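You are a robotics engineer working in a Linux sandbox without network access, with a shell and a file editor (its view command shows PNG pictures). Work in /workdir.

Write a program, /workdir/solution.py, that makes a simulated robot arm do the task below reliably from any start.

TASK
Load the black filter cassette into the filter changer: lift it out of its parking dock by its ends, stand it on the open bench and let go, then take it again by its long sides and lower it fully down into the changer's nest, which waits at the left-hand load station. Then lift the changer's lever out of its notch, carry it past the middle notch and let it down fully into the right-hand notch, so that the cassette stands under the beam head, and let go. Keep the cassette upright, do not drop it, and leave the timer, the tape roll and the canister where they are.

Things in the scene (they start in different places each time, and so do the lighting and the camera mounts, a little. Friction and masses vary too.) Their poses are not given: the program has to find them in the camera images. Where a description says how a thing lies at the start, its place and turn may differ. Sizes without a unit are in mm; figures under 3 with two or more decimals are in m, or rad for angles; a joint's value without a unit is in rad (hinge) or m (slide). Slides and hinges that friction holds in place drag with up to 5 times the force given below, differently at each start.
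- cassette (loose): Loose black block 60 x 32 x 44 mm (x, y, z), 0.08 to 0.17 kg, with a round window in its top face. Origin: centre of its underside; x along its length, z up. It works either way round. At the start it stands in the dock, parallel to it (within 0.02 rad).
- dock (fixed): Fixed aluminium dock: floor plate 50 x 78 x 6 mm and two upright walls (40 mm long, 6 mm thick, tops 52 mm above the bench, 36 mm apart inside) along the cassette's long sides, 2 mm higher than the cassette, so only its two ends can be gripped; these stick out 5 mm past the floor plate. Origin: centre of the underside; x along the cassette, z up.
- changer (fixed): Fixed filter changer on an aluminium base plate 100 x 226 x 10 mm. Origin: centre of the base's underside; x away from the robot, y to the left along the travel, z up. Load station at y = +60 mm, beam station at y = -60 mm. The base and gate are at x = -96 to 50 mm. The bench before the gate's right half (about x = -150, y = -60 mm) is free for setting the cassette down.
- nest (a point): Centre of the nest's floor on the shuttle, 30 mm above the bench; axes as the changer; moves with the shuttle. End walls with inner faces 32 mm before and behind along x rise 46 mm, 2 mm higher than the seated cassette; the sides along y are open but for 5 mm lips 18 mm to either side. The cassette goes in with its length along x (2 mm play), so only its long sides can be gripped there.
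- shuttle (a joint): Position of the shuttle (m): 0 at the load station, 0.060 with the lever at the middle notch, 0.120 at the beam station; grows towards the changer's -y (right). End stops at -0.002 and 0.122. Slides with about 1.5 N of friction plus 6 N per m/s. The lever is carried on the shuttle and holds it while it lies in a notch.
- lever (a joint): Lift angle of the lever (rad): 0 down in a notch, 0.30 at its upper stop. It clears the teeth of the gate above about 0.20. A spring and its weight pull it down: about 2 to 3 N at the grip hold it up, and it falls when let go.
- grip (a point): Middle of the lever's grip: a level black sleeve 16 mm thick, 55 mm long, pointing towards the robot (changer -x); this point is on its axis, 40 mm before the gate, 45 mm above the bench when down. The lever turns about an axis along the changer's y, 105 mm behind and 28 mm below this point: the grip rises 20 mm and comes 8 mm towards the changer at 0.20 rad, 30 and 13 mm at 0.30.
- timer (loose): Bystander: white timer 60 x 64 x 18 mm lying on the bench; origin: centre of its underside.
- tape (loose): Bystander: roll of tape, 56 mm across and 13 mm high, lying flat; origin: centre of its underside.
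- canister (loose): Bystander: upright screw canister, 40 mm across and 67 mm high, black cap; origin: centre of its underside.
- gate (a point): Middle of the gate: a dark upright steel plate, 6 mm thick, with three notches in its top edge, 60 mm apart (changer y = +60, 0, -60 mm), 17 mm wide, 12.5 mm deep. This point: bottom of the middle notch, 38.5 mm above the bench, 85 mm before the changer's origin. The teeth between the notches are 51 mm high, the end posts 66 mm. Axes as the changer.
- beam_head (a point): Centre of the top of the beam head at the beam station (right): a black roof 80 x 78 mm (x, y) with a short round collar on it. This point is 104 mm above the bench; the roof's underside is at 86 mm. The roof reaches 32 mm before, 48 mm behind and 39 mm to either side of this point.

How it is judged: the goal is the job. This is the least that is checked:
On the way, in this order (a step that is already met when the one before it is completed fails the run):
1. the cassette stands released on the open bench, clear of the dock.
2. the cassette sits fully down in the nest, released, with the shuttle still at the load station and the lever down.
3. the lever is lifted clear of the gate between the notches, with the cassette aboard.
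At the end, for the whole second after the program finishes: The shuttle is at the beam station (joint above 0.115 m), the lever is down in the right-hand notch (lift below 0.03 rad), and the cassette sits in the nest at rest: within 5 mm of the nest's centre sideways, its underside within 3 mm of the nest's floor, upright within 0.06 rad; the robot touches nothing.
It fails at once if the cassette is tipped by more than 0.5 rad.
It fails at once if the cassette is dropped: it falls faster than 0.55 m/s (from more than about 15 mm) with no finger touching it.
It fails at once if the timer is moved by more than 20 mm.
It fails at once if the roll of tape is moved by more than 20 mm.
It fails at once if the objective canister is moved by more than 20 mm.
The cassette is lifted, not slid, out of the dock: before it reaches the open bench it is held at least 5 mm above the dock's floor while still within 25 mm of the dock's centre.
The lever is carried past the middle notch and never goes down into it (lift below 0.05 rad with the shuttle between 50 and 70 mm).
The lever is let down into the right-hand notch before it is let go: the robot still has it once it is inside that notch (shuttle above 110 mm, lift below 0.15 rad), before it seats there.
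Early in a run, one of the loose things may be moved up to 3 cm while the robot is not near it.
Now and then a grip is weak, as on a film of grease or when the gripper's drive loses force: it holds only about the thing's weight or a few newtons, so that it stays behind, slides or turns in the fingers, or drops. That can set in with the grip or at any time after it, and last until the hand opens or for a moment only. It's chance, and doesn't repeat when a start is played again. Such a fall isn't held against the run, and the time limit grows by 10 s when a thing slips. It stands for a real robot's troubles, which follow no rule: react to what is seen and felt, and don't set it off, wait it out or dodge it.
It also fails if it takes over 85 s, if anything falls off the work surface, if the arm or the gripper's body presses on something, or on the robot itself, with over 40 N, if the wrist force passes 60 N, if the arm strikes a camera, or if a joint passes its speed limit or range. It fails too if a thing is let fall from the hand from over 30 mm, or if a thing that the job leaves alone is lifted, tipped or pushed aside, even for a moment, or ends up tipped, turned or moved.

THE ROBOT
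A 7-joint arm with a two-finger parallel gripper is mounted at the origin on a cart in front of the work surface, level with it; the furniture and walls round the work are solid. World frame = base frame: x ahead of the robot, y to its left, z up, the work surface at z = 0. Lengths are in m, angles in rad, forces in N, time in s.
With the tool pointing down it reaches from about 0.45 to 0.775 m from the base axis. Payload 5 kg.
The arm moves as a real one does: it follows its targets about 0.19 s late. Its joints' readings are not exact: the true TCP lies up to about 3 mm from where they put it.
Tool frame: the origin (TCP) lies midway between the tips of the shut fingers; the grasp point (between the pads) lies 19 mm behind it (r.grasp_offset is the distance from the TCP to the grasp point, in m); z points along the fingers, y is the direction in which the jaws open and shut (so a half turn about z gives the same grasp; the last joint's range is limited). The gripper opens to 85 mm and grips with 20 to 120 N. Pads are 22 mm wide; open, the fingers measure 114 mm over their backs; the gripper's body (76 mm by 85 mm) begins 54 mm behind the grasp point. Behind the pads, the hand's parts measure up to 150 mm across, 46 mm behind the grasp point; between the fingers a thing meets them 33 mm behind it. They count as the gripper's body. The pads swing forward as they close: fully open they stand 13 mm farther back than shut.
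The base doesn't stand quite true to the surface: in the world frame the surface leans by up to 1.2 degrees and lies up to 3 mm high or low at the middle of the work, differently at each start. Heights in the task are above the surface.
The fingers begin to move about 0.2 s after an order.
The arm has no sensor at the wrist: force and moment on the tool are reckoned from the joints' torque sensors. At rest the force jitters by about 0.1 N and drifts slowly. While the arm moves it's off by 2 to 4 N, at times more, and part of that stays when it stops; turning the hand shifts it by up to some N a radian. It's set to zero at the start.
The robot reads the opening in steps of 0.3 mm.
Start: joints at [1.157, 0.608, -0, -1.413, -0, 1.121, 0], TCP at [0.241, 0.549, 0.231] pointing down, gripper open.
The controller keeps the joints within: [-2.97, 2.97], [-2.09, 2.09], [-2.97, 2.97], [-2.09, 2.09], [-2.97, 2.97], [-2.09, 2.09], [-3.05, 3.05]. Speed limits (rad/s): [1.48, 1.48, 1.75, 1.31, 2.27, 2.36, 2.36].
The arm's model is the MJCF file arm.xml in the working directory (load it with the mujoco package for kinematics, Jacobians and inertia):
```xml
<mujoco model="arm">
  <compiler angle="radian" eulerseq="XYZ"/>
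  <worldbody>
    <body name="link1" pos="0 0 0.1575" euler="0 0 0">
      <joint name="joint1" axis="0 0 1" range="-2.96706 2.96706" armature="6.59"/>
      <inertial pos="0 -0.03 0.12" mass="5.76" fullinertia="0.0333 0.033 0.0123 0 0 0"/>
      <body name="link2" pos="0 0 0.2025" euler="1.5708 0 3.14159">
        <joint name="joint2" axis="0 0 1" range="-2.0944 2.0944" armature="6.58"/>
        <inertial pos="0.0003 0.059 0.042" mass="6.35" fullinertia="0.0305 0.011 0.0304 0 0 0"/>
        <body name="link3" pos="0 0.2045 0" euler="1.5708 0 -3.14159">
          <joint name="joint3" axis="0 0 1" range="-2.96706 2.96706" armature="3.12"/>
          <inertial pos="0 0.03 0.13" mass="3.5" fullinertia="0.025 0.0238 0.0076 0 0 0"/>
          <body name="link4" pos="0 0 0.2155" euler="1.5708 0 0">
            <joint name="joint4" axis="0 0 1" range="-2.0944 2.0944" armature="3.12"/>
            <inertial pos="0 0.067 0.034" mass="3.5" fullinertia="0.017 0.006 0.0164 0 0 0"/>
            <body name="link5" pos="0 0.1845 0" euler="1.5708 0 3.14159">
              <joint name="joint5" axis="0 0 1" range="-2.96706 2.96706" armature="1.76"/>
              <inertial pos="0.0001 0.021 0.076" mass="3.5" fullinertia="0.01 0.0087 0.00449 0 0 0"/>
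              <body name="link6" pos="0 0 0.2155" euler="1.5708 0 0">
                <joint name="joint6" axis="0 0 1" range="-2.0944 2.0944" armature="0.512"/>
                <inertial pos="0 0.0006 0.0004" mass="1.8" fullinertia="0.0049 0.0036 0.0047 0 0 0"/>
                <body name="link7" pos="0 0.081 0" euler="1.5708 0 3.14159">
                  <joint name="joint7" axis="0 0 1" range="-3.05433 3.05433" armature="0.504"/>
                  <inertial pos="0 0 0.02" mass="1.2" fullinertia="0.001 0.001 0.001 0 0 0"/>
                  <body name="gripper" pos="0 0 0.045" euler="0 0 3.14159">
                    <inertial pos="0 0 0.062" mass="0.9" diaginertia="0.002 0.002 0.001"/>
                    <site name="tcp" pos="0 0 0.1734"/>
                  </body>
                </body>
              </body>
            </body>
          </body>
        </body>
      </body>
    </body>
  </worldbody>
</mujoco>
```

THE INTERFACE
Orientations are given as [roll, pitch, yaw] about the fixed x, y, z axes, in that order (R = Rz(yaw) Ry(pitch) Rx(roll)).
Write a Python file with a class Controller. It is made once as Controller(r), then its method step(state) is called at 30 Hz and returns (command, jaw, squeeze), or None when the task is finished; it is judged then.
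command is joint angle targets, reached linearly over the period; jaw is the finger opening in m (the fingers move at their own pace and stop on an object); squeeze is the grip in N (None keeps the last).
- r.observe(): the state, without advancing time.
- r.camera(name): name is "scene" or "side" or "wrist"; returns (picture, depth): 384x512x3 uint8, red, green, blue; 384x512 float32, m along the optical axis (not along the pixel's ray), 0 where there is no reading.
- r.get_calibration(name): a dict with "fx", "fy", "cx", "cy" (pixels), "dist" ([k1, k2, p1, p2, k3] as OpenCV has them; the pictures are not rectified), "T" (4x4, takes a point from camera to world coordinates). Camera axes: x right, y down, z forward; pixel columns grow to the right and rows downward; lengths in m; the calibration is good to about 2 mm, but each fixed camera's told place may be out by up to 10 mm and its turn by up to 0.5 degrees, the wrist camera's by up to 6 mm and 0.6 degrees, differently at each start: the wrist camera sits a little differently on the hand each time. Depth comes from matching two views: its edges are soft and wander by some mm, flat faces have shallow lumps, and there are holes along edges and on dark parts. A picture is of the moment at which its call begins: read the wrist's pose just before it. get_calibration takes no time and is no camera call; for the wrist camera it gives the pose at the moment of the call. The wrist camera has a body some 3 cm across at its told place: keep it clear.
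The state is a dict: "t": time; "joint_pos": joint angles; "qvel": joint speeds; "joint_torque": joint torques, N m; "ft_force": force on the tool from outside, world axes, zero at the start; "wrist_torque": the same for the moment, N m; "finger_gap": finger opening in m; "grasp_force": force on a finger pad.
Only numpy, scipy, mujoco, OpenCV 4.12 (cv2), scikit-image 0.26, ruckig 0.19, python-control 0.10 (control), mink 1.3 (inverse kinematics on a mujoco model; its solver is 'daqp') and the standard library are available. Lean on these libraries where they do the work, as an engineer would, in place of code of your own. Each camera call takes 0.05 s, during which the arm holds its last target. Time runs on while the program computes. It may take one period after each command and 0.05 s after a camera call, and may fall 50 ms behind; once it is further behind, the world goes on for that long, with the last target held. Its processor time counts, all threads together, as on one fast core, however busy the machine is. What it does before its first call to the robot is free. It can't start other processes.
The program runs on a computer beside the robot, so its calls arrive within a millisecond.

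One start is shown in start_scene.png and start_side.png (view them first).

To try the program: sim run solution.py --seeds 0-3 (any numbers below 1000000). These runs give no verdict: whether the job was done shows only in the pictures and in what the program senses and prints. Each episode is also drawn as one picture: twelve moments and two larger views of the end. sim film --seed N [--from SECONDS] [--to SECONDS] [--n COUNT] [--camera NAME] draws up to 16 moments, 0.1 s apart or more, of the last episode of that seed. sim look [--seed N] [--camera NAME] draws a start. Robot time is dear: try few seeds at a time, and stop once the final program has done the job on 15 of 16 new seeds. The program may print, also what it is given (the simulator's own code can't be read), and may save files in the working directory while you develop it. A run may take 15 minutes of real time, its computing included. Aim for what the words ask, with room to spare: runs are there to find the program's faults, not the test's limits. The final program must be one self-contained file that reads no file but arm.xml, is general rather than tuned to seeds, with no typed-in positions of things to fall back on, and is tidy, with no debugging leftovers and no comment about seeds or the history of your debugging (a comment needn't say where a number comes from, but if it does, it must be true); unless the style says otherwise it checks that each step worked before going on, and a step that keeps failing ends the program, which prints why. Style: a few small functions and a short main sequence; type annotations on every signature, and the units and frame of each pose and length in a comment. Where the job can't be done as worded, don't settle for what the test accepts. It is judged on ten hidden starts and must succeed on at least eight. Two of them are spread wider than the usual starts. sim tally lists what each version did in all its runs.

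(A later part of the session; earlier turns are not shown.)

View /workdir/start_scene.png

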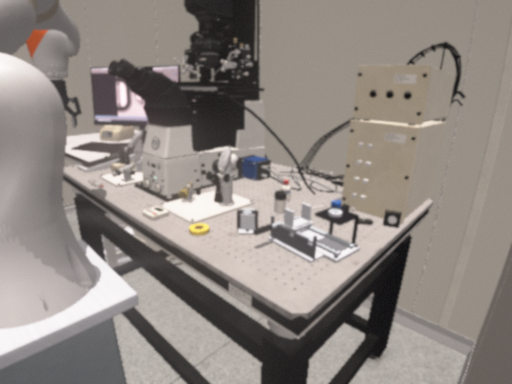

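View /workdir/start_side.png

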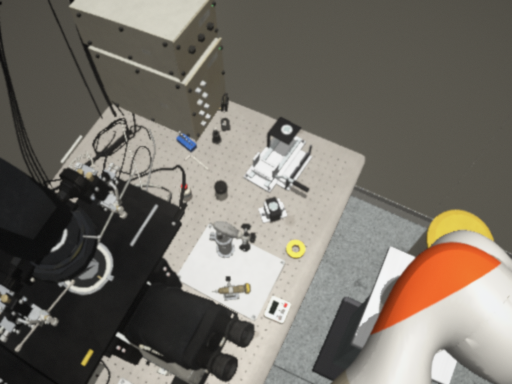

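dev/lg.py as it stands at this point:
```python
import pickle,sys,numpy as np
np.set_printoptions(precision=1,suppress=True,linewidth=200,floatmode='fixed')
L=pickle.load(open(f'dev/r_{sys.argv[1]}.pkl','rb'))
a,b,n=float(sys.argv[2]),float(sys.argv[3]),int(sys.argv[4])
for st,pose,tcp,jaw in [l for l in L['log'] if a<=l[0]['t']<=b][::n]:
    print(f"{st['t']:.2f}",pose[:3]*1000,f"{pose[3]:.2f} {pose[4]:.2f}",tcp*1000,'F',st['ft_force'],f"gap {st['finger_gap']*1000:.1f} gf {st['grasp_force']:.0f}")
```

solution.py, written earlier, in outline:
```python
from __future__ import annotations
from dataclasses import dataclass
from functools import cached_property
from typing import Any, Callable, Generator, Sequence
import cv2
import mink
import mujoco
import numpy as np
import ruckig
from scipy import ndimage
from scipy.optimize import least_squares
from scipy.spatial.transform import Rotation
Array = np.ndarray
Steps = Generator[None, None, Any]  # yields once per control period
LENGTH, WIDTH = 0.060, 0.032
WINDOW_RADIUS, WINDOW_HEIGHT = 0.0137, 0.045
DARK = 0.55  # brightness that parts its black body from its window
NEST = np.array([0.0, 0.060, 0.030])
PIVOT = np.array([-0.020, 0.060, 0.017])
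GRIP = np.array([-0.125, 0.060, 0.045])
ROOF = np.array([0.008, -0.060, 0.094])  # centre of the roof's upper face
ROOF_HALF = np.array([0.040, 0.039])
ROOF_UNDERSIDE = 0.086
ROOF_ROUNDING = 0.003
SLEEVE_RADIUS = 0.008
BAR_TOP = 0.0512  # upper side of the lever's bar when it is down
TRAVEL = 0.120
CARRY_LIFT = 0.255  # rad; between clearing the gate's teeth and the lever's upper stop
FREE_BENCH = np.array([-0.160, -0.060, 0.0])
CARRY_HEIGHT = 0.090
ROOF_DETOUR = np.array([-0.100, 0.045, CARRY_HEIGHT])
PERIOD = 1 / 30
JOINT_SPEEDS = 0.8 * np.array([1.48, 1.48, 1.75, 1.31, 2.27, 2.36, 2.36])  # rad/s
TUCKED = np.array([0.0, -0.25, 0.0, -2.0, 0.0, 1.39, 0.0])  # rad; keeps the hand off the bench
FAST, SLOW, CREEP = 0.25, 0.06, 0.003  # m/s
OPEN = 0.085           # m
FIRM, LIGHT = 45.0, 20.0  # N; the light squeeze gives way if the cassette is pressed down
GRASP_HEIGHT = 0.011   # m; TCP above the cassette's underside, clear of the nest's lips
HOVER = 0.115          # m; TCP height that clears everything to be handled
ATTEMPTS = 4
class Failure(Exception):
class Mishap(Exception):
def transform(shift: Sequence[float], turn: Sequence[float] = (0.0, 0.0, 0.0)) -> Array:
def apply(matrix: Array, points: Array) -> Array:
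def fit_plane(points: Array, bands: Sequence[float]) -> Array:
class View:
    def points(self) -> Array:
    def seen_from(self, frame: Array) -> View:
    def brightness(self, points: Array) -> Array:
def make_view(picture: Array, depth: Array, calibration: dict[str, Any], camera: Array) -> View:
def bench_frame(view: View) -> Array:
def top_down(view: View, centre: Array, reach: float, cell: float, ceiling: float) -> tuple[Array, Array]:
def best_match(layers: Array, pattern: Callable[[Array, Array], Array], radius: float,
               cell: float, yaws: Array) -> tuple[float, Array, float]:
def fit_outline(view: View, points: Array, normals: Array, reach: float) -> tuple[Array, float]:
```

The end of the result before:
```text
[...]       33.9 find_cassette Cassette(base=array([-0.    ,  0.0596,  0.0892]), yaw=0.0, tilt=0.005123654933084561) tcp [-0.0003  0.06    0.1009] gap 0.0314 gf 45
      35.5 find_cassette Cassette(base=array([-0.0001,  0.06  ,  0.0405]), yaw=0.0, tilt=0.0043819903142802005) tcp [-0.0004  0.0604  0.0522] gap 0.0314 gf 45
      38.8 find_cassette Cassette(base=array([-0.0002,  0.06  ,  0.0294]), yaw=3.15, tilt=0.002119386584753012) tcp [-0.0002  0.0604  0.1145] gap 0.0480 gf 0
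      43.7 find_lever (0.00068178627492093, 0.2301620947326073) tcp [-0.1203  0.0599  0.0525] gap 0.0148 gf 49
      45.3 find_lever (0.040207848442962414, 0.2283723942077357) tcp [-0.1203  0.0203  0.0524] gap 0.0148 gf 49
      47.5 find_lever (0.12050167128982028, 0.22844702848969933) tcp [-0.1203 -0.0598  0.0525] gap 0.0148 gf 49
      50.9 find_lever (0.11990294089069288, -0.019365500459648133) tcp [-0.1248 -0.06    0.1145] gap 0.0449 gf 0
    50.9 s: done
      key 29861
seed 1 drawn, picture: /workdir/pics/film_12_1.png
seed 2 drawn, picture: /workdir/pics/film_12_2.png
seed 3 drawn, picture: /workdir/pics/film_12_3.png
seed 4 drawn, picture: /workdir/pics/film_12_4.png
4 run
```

```bash
cd /workdir; python dev/lg.py 31592 16.4 18 1; echo;python dev/lg.py 29645 30.3 35.4 3; echo; python dev/lg.py 29861 22.3 24.6 2;
cat > dev/t3.py <<'E'
import sys,pickle,glob; sys.path.insert(0,'.')
from solution import *
for f in sorted(glob.glob('dev/r_*.pkl')):
    L=pickle.load(open(f,'rb')); o=[]
    for t,p,d,c,cam in L['views'][2:6]:
        v=make_view(p,d,c,cam); v=v.seen_from(measure_changer(v)); x,y,z=v.points.T
        m=(abs(x-.008)<.034)&(abs(y+.06)<.033)&(np.hypot(x,y+.06)>.024)&(abs(z-.094)<.004); o.append(np.mean(z[m])*1000)
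    t,p,d,c,cam=L['views'][-1]; v=make_view(p,d,c,cam)
    print(f,np.round(o,2),find_lever(v),apply(bench_frame(v),np.array([-.1,-.05,0]))[2]*1000)
E
python dev/t3.py
```

```bash
cd /workdir; sim film --seed 3 --from 14 --to 18 --n 8 --camera wrist; sim film --seed 1 --from 14 --to 18 --n 8 --camera side
```

```text
16.41 [ 54.2 205.9  17.6] 0.84 0.00 [ 54.2 206.0  17.9] F [-0.2  0.1  1.4] gap 80.0 gf 0
16.44 [ 54.2 205.9  17.6] 0.84 0.00 [ 54.2 206.0  17.8] F [-0.2  0.2  1.3] gap 80.0 gf 0
16.48 [ 54.2 205.9  17.6] 0.84 0.00 [ 54.2 205.9  17.8] F [-0.3  0.2  1.3] gap 80.0 gf 0
16.51 [ 54.2 205.9  17.6] 0.84 0.00 [ 54.2 205.9  17.7] F [-0.2  0.1  1.2] gap 80.0 gf 0
16.54 [ 54.2 205.9  17.6] 0.84 0.00 [ 54.2 205.9  17.7] F [-0.3  0.4  1.4] gap 80.0 gf 0
16.57 [ 54.2 205.9  17.6] 0.84 0.00 [ 54.2 205.9  17.7] F [-0.2  0.3  1.2] gap 76.6 gf 0
16.61 [ 54.2 205.9  17.6] 0.84 0.00 [ 54.2 205.9  17.7] F [-0.3  0.4  1.3] gap 72.1 gf 0
16.64 [ 54.2 205.9  17.6] 0.84 0.00 [ 54.2 205.9  17.6] F [-0.2  0.5  1.4] gap 67.3 gf 0
16.68 [ 54.2 205.9  17.6] 0.84 0.00 [ 54.2 205.9  17.7] F [-0.5  0.4  1.4] gap 62.8 gf 0
16.71 [ 54.2 205.9  17.6] 0.84 0.00 [ 54.3 206.0  17.8] F [-0.8  0.9 15.0] gap 59.3 gf 47
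16.74 [ 54.2 205.9  17.6] 0.84 0.00 [ 54.4 205.8  17.9] F [-0.5  0.5  8.6] gap 59.3 gf 48
16.77 [ 54.2 205.9  17.6] 0.84 0.00 [ 54.4 205.9  17.9] F [-0.8  0.4 10.0] gap 59.3 gf 48
16.81 [ 54.2 205.9  17.7] 0.84 0.00 [ 54.4 205.9  17.9] F [-0.9  0.6  9.8] gap 59.3 gf 48
16.84 [ 54.2 205.9  18.0] 0.84 0.00 [ 54.4 205.9  17.9] F [-0.9  0.4  9.8] gap 59.3 gf 48
16.88 [ 54.2 205.9  18.7] 0.84 0.00 [ 54.4 205.9  17.9] F [-0.9  0.4  9.8] gap 59.3 gf 48
16.91 [ 54.2 205.9  20.2] 0.84 0.00 [ 54.4 205.8  17.9] F [-0.5  0.2  6.5] gap 59.3 gf 53
16.94 [ 54.2 205.9  22.5] 0.84 0.00 [ 54.3 205.9  17.9] F [0.2 0.2 2.5] gap 59.3 gf 51
16.98 [ 54.2 205.9  25.6] 0.84 0.00 [ 54.3 205.9  17.9] F [-0.9  0.0 -0.5] gap 59.7 gf 15
17.01 [ 54.2 205.9  29.2] 0.84 0.00 [ 54.1 206.0  18.2] F [-0.5 -0.1 -0.2] gap 60.0 gf 7
17.04 [ 54.2 205.9  33.1] 0.84 0.00 [ 54.2 206.0  18.9] F [-0.1  0.2 -0.4] gap 60.0 gf 6
17.07 [ 54.2 205.9  37.1] 0.84 0.00 [ 54.1 206.0  20.0] F [ 0.3  0.2 -1.5] gap 60.0 gf 5
17.11 [ 54.2 205.9  41.1] 0.84 0.00 [ 54.1 206.0  21.6] F [ 0.2  0.7 -2.0] gap 60.0 gf 5
17.14 [ 54.2 205.9  45.1] 0.84 0.00 [ 54.1 206.0  23.8] F [-0.4  1.1 -1.9] gap 60.0 gf 4
17.18 [ 54.2 205.9  49.1] 0.84 0.00 [ 54.1 206.0  26.3] F [ 0.5  1.1 -2.4] gap 60.0 gf 4
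17.21 [ 54.2 205.9  53.1] 0.84 0.00 [ 54.1 206.0  29.3] F [-0.4  1.4 -2.4] gap 60.0 gf 4
17.24 [ 54.2 205.9  57.1] 0.84 0.00 [ 54.1 206.0  32.5] F [-0.4  0.3 -2.0] gap 60.0 gf 3
17.27 [ 54.2 205.9  61.1] 0.84 0.00 [ 54.2 206.1  35.9] F [-0.2  0.1 -1.0] gap 60.0 gf 3
17.31 [ 54.2 205.9  65.1] 0.84 0.00 [ 54.2 206.0  39.6] F [ 0.6  0.5 -3.1] gap 60.0 gf 3
17.34 [ 54.2 205.9  69.1] 0.84 0.00 [ 54.2 206.0  43.3] F [ 0.3  0.2 -3.6] gap 59.7 gf 4
17.38 [ 54.2 205.9  73.1] 0.84 0.00 [ 54.2 205.9  47.1] F [ 0.2  0.1 -1.7] gap 58.3 gf 0
17.41 [ 54.3 205.9  50.9] 0.84 0.00 [ 54.3 205.9  50.9] F [-0.4  0.1 -1.2] gap 53.1 gf 0
17.44 [ 54.3 205.9  50.9] 0.84 0.00 [ 54.3 205.9  54.8] F [ 0.1  0.8 -1.8] gap 48.3 gf 0
17.48 [ 54.3 205.9  50.9] 0.84 0.00 [ 54.4 205.9  58.4] F [-0.1  0.6  4.0] gap 43.1 gf 0
17.51 [ 54.3 205.9  50.9] 0.84 0.00 [ 54.8 205.7  59.6] F [ 0.6 -0.3  2.0] gap 37.9 gf 0
17.54 [ 54.3 205.9  50.9] 0.84 0.00 [ 54.8 205.7  58.8] F [-0.4  0.3  0.5] gap 32.8 gf 0
17.57 [ 54.3 205.9  50.9] 0.84 0.00 [ 54.6 205.7  57.3] F [ 0.1  0.9 -0.5] gap 27.3 gf 0
17.61 [ 54.3 205.9  50.9] 0.84 0.00 [ 54.4 205.9  55.8] F [-0.0  0.6 -0.0] gap 22.1 gf 0
17.64 [ 54.3 205.9  50.9] 0.84 0.00 [ 54.3 205.8  54.6] F [-0.1  0.7 -0.2] gap 16.6 gf 0
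17.68 [ 54.3 205.9  50.9] 0.84 0.00 [ 54.3 205.9  53.6] F [-0.0  0.7  0.0] gap 20.4 gf 0
17.71 [ 54.3 205.9  50.9] 0.84 0.00 [ 54.2 205.9  52.9] F [-0.3  1.1 -0.2] gap 24.8 gf 0
17.74 [ 54.3 205.9  50.9] 0.84 0.00 [ 54.2 205.9  52.4] F [0.1 1.5 0.4] gap 30.0 gf 0
17.77 [ 54.3 205.9  50.9] 0.84 0.00 [ 54.3 205.9  52.0] F [-0.0  1.7  1.0] gap 34.8 gf 0
17.81 [ 54.3 205.9  50.9] 0.84 0.00 [ 54.3 205.9  51.7] F [-0.0  1.5  1.7] gap 40.0 gf 0
17.84 [ 54.3 205.9  50.9] 0.84 0.00 [ 54.2 205.9  51.5] F [0.4 1.8 1.6] gap 44.9 gf 0
17.88 [ 54.3 205.9  50.9] 0.84 0.00 [ 54.3 206.0  51.3] F [0.4 1.4 1.5] gap 49.7 gf 0
17.91 [ 54.3 205.9  50.9] 0.84 0.00 [ 54.3 205.9  51.2] F [0.3 1.4 1.6] gap 54.9 gf 0
17.94 [ 54.3 205.9  50.9] 0.84 0.00 [ 54.3 205.9  51.2] F [0.1 1.4 1.7] gap 59.7 gf 0
17.98 [ 54.3 205.9  50.9] 0.84 0.00 [ 54.3 205.9  51.1] F [-0.1  1.4  1.4] gap 64.5 gf 0

30.30 [-160.0  -59.8   11.0] 0.01 0.00 [-160.0  -59.9   11.1] F [-1.6 -1.2  1.2] gap 52.1 gf 0
30.40 [-160.0  -59.8   11.0] 0.01 0.00 [-160.0  -59.9   11.0] F [-1.7 -1.3  1.1] gap 43.8 gf 0
30.50 [-160.0  -59.8   11.0] 0.01 0.00 [-159.9  -59.9   11.1] F [-1.9 -2.0 10.9] gap 31.7 gf 44
30.60 [-160.0  -59.8   11.0] 0.01 0.00 [-159.8  -59.9   11.1] F [-2.3 -1.1  7.8] gap 31.4 gf 44
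30.70 [-160.0  -59.8   13.5] 0.01 0.00 [-159.8  -59.9   11.1] F [-2.3 -1.2  6.7] gap 31.4 gf 44
30.80 [-160.0  -59.8   22.5] 0.01 0.00 [-160.0  -59.8   11.6] F [-1.6 -1.2 -2.0] gap 31.4 gf 44
30.90 [-160.0  -59.8   34.5] 0.01 0.00 [-160.1  -59.8   15.0] F [-1.9 -1.7 -2.4] gap 31.4 gf 44
31.00 [-160.0  -59.8   46.5] 0.01 0.00 [-160.1  -59.8   22.6] F [-2.3 -1.7 -3.3] gap 31.4 gf 49
31.10 [-160.0  -59.8   58.5] 0.01 0.00 [-160.0  -59.8   32.9] F [-2.2 -1.8 -3.0] gap 31.7 gf 12
31.20 [-160.0  -59.8   70.5] 0.01 0.00 [-159.9  -59.8   44.2] F [-0.8 -1.7 -3.2] gap 31.4 gf 52
31.30 [-160.0  -59.8   82.5] 0.01 0.00 [-159.9  -59.9   56.0] F [-1.1 -1.3 -2.8] gap 31.4 gf 52
31.40 [-160.0  -59.8   93.9] 0.01 0.00 [-159.9  -59.9   67.9] F [-1.9 -0.1 -3.0] gap 31.4 gf 52
31.50 [-160.0  -59.8  100.2] 0.01 0.00 [-159.8  -59.9   79.8] F [-1.4 -1.7 -3.4] gap 31.4 gf 52
31.60 [-160.0  -59.8  101.0] 0.01 0.00 [-159.8  -59.9   90.1] F [-1.6 -1.1 -2.1] gap 31.4 gf 52
31.70 [-160.0  -59.8  101.0] 0.01 0.00 [-159.8  -59.9   96.5] F [-1.8 -1.3 -1.8] gap 31.4 gf 52
31.80 [-160.0  -59.8  101.0] 0.01 0.00 [-159.9  -59.9   99.3] F [-1.5 -0.7 -3.1] gap 31.4 gf 52
31.90 [-160.0  -59.8  101.0] 0.01 0.00 [-160.0  -59.9  100.3] F [-1.8 -0.7 -3.2] gap 31.4 gf 52
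32.13 [-160.3  -59.9  101.0] 0.01 0.00 [-160.1  -59.8  100.9] F [-2.3 -0.9 -3.7] gap 31.4 gf 52
32.23 [-160.3  -59.9  100.7] 0.01 0.00 [-160.1  -59.8  100.9] F [-2.3 -0.9 -3.4] gap 31.4 gf 52
32.33 [-160.3  -59.9   96.8] 0.01 0.00 [-160.2  -59.9  100.9] F [-1.9 -1.0 -3.4] gap 31.4 gf 52
32.43 [-160.3  -59.9   90.8] 0.01 0.00 [-160.3  -59.9   99.8] F [-3.7 -1.4 -1.6] gap 31.4 gf 35
32.53 [-160.3  -59.9   84.8] 0.01 0.00 [-160.3  -59.9   96.4] F [-2.5 -1.5 -0.7] gap 31.4 gf 35
32.63 [-160.3  -59.9   78.8] 0.01 0.00 [-160.3  -59.9   91.4] F [-2.2 -2.3 -0.5] gap 31.4 gf 35
32.73 [-160.3  -59.9   72.8] 0.01 0.00 [-160.3  -59.9   85.8] F [-2.4 -1.2 -0.7] gap 31.4 gf 35
32.83 [-160.3  -59.9   66.8] 0.01 0.00 [-160.3  -59.9   80.0] F [-2.0 -1.0 -0.4] gap 31.4 gf 35
32.93 [-160.3  -59.9   60.8] 0.01 0.00 [-160.3  -59.9   74.0] F [-1.5 -1.4 -0.5] gap 31.4 gf 35
33.03 [-160.3  -59.9   54.8] 0.01 0.00 [-160.3  -59.9   68.1] F [-1.9 -0.9  0.8] gap 31.4 gf 35
33.13 [-160.3  -59.9   48.8] 0.01 0.00 [-160.3  -59.9   62.1] F [-2.7 -1.5 -1.7] gap 31.4 gf 35
33.23 [-160.3  -59.9   42.8] 0.01 0.00 [-160.3  -59.8   56.1] F [-2.0 -2.1  0.1] gap 31.4 gf 35
33.33 [-160.3  -59.9   36.8] 0.01 0.00 [-160.4  -59.9   50.0] F [-1.6 -1.0 -0.3] gap 31.4 gf 35
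33.43 [-160.3  -59.9   30.8] 0.01 0.00 [-160.3  -59.9   44.1] F [-1.0 -1.0 -0.3] gap 31.4 gf 35
33.53 [-160.3  -59.9   26.1] 0.01 0.00 [-160.3  -59.9   38.1] F [-2.6 -0.5 -0.7] gap 31.4 gf 35
33.63 [-160.3  -59.9   25.4] 0.01 0.00 [-160.3  -59.8   32.3] F [-2.0 -2.2 -0.4] gap 31.4 gf 35
33.73 [-160.3  -59.9   25.4] 0.01 0.00 [-160.4  -59.8   28.3] F [-1.4 -1.8 -0.5] gap 31.4 gf 35
33.83 [-160.3  -59.9   25.4] 0.01 0.00 [-160.4  -59.8   26.5] F [-1.6 -1.3 -0.7] gap 31.4 gf 35
34.06 [-160.3  -59.9   25.1] 0.01 0.00 [-160.4  -59.9   25.5] F [-1.2 -2.1 -0.9] gap 31.4 gf 35
34.16 [-160.3  -59.9   23.2] 0.01 0.00 [-160.3  -59.8   25.3] F [-1.5 -2.2 -1.3] gap 31.4 gf 35
34.26 [-160.3  -59.9   21.2] 0.01 0.00 [-160.4  -59.9   24.7] F [-1.4 -2.0 -1.2] gap 31.4 gf 35
34.36 [-160.3  -59.9   19.2] 0.01 0.00 [-160.3  -59.8   23.3] F [-2.0 -1.3 -0.9] gap 31.4 gf 35
34.46 [-160.3  -59.9   17.2] 0.01 0.00 [-160.3  -59.8   21.5] F [-0.9 -2.1 -0.7] gap 31.4 gf 35
34.56 [-160.3  -59.9   16.2] 0.01 0.00 [-160.3  -59.8   19.6] F [-1.9 -1.8 -1.0] gap 31.4 gf 35
34.66 [-160.3  -59.9   16.2] 0.01 0.00 [-160.4  -59.8   17.8] F [-2.8 -0.9 -1.1] gap 31.4 gf 35
34.76 [-160.3  -59.9   16.2] 0.01 0.00 [-160.4  -59.8   16.8] F [-2.4 -1.2 -1.4] gap 31.4 gf 35
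34.86 [-160.3  -59.9   15.9] 0.01 0.00 [-160.4  -59.9   16.4] F [-2.4 -1.8 -1.0] gap 31.4 gf 35
34.96 [-160.3  -59.9   15.6] 0.01 0.00 [-160.4  -59.8   16.1] F [-2.3 -1.8 -1.1] gap 31.4 gf 35
35.06 [-160.3  -59.9   15.3] 0.01 0.00 [-160.3  -59.8   15.9] F [-2.6 -2.1 -0.9] gap 31.4 gf 35
35.16 [-160.3  -59.9   15.0] 0.01 0.00 [-160.4  -59.8   15.6] F [-2.7 -1.9 -1.1] gap 31.4 gf 35
35.26 [-160.3  -59.9   14.7] 0.01 0.00 [-160.4  -59.9   15.3] F [-1.5 -1.5 -0.8] gap 31.4 gf 35
35.36 [-160.3  -59.8   15.2] 0.01 0.00 [-160.3  -59.8   15.1] F [-2.2 -1.2  3.9] gap 31.4 gf 34

22.31 [-160.4  -60.2   22.0] 1.57 0.00 [-160.4  -60.2   23.0] F [ 1.8  1.3 -0.2] gap 59.3 gf 49
22.38 [-160.4  -60.2   22.0] 1.57 0.00 [-160.4  -60.2   22.5] F [1.8 1.0 0.2] gap 59.3 gf 49
22.57 [-160.4  -60.2   21.1] 1.57 0.00 [-160.4  -60.2   22.1] F [1.6 0.7 0.3] gap 59.3 gf 49
22.64 [-160.4  -60.2   19.8] 1.57 0.00 [-160.4  -60.2   21.9] F [1.5 0.9 0.1] gap 59.3 gf 49
22.71 [-160.4  -60.2   18.5] 1.57 0.00 [-160.4  -60.2   21.6] F [1.9 0.4 0.2] gap 59.3 gf 49
22.77 [-160.4  -60.2   17.1] 1.57 0.00 [-160.4  -60.2   20.9] F [1.4 0.7 0.4] gap 59.3 gf 49
22.84 [-160.4  -60.2   15.8] 1.57 0.00 [-160.4  -60.2   19.8] F [ 1.9  0.1 -0.5] gap 59.3 gf 49
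22.91 [-160.4  -60.2   14.5] 1.57 0.00 [-160.4  -60.2   18.7] F [ 2.7 -0.0  0.1] gap 59.3 gf 49
22.98 [-160.4  -60.2   13.2] 1.57 0.00 [-160.4  -60.2   17.4] F [ 2.1 -0.2  0.1] gap 59.3 gf 49
23.04 [-160.4  -60.2   12.8] 1.57 0.00 [-160.4  -60.2   16.1] F [1.9 0.4 1.1] gap 59.3 gf 49
23.11 [-160.4  -60.2   12.8] 1.57 0.00 [-160.4  -60.2   14.9] F [ 1.6 -0.1  0.9] gap 59.3 gf 49
23.18 [-160.4  -60.2   12.8] 1.57 0.00 [-160.4  -60.2   14.0] F [ 1.0 -0.5  0.4] gap 59.3 gf 49
23.24 [-160.4  -60.2   12.8] 1.57 0.00 [-160.4  -60.2   13.4] F [ 0.9 -0.5  1.4] gap 59.3 gf 49
23.31 [-160.4  -60.2   12.7] 1.57 0.00 [-160.4  -60.2   13.1] F [ 0.5 -0.4  1.5] gap 59.3 gf 49
23.38 [-160.4  -60.2   12.5] 1.57 0.00 [-160.4  -60.2   12.9] F [ 0.6 -0.7  1.1] gap 59.3 gf 49
23.44 [-160.4  -60.2   12.3] 1.57 0.00 [-160.4  -60.2   12.8] F [ 0.8 -0.6  1.3] gap 59.3 gf 49
23.51 [-160.4  -60.2   12.1] 1.57 0.00 [-160.4  -60.2   12.7] F [ 1.1 -0.5  1.0] gap 59.3 gf 49
23.57 [-160.4  -60.2   11.9] 1.57 0.00 [-160.4  -60.2   12.5] F [ 1.2 -0.8  0.9] gap 59.3 gf 49
23.64 [-160.4  -60.2   11.7] 1.57 0.00 [-160.4  -60.2   12.3] F [ 1.1 -0.4  0.4] gap 59.3 gf 49
23.71 [-160.4  -60.2   11.5] 1.57 0.00 [-160.4  -60.2   12.1] F [ 0.4 -0.7  0.6] gap 59.3 gf 49
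23.77 [-160.4  -60.2   11.3] 1.57 0.00 [-160.4  -60.2   11.9] F [ 0.6 -0.8  0.4] gap 59.3 gf 49
23.84 [-160.4  -60.2   11.1] 1.57 0.00 [-160.4  -60.2   11.7] F [ 0.5 -0.6  0.7] gap 59.3 gf 49
23.91 [-160.4  -60.2   10.9] 1.57 0.00 [-160.4  -60.2   11.6] F [ 0.5 -0.2  0.9] gap 59.3 gf 49
23.98 [-160.4  -60.2   10.7] 1.57 0.00 [-160.4  -60.2   11.3] F [ 0.2 -0.3  0.4] gap 59.3 gf 49
24.04 [-160.4  -60.2   10.5] 1.57 0.00 [-160.4  -60.2   11.1] F [ 0.7 -0.3  0.8] gap 59.3 gf 49
24.11 [-160.4  -60.2   10.3] 1.57 0.00 [-160.4  -60.2   11.0] F [ 0.4 -0.5  0.6] gap 59.3 gf 49
24.18 [-160.4  -60.2   10.3] 1.57 0.00 [-160.4  -60.2   10.7] F [ 0.3 -0.6  1.0] gap 59.3 gf 49
24.24 [-160.4  -60.2   10.3] 1.57 0.00 [-160.4  -60.2   10.5] F [ 0.4 -0.5  1.1] gap 59.3 gf 49
24.31 [-160.4  -60.2   10.3] 1.57 0.00 [-160.3  -60.2   10.5] F [-0.5  0.5  7.0] gap 59.3 gf 49
24.38 [-160.4  -60.2   10.3] 1.57 0.00 [-160.3  -60.2   10.5] F [-1.0  0.8  8.5] gap 59.3 gf 49
24.44 [-160.4  -60.2   10.3] 1.57 0.00 [-160.3  -60.2   10.4] F [ 0.6 -0.4  2.0] gap 67.6 gf 0
24.51 [-160.4  -60.2   10.3] 1.57 0.00 [-160.3  -60.2   10.4] F [ 0.8 -0.2  1.7] gap 75.6 gf 0
24.57 [-160.4  -60.2   10.3] 1.57 0.00 [-160.3  -60.2   10.4] F [ 0.7 -0.4  1.8] gap 75.9 gf 0
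dev/r_25144.pkl [93.97 93.96 94.01 94.  ] (0.11972182552465074, -0.00906366083813459) -0.23842044847992352
dev/r_27749.pkl [94.36 94.38 94.39 94.35] (0.11946497808587377, -0.0016819494674193969) 0.024393427300033688
dev/r_29645.pkl [94.13 94.15 94.11 94.11] (0.11970623894146634, -0.003553021495221076) -0.010642912518326903
dev/r_29861.pkl [93.55 93.56 93.57 93.58] (0.11990294089069288, -0.019365500459648133) -0.48092434807024237
dev/r_31592.pkl [94.32 94.31 94.39 94.3 ] (0.11957255039804482, -0.0024454182360813537) 4.044775463243071
```

```text
picture: /workdir/pics/part_0_3.png
picture: /workdir/pics/part_1_1.png
```

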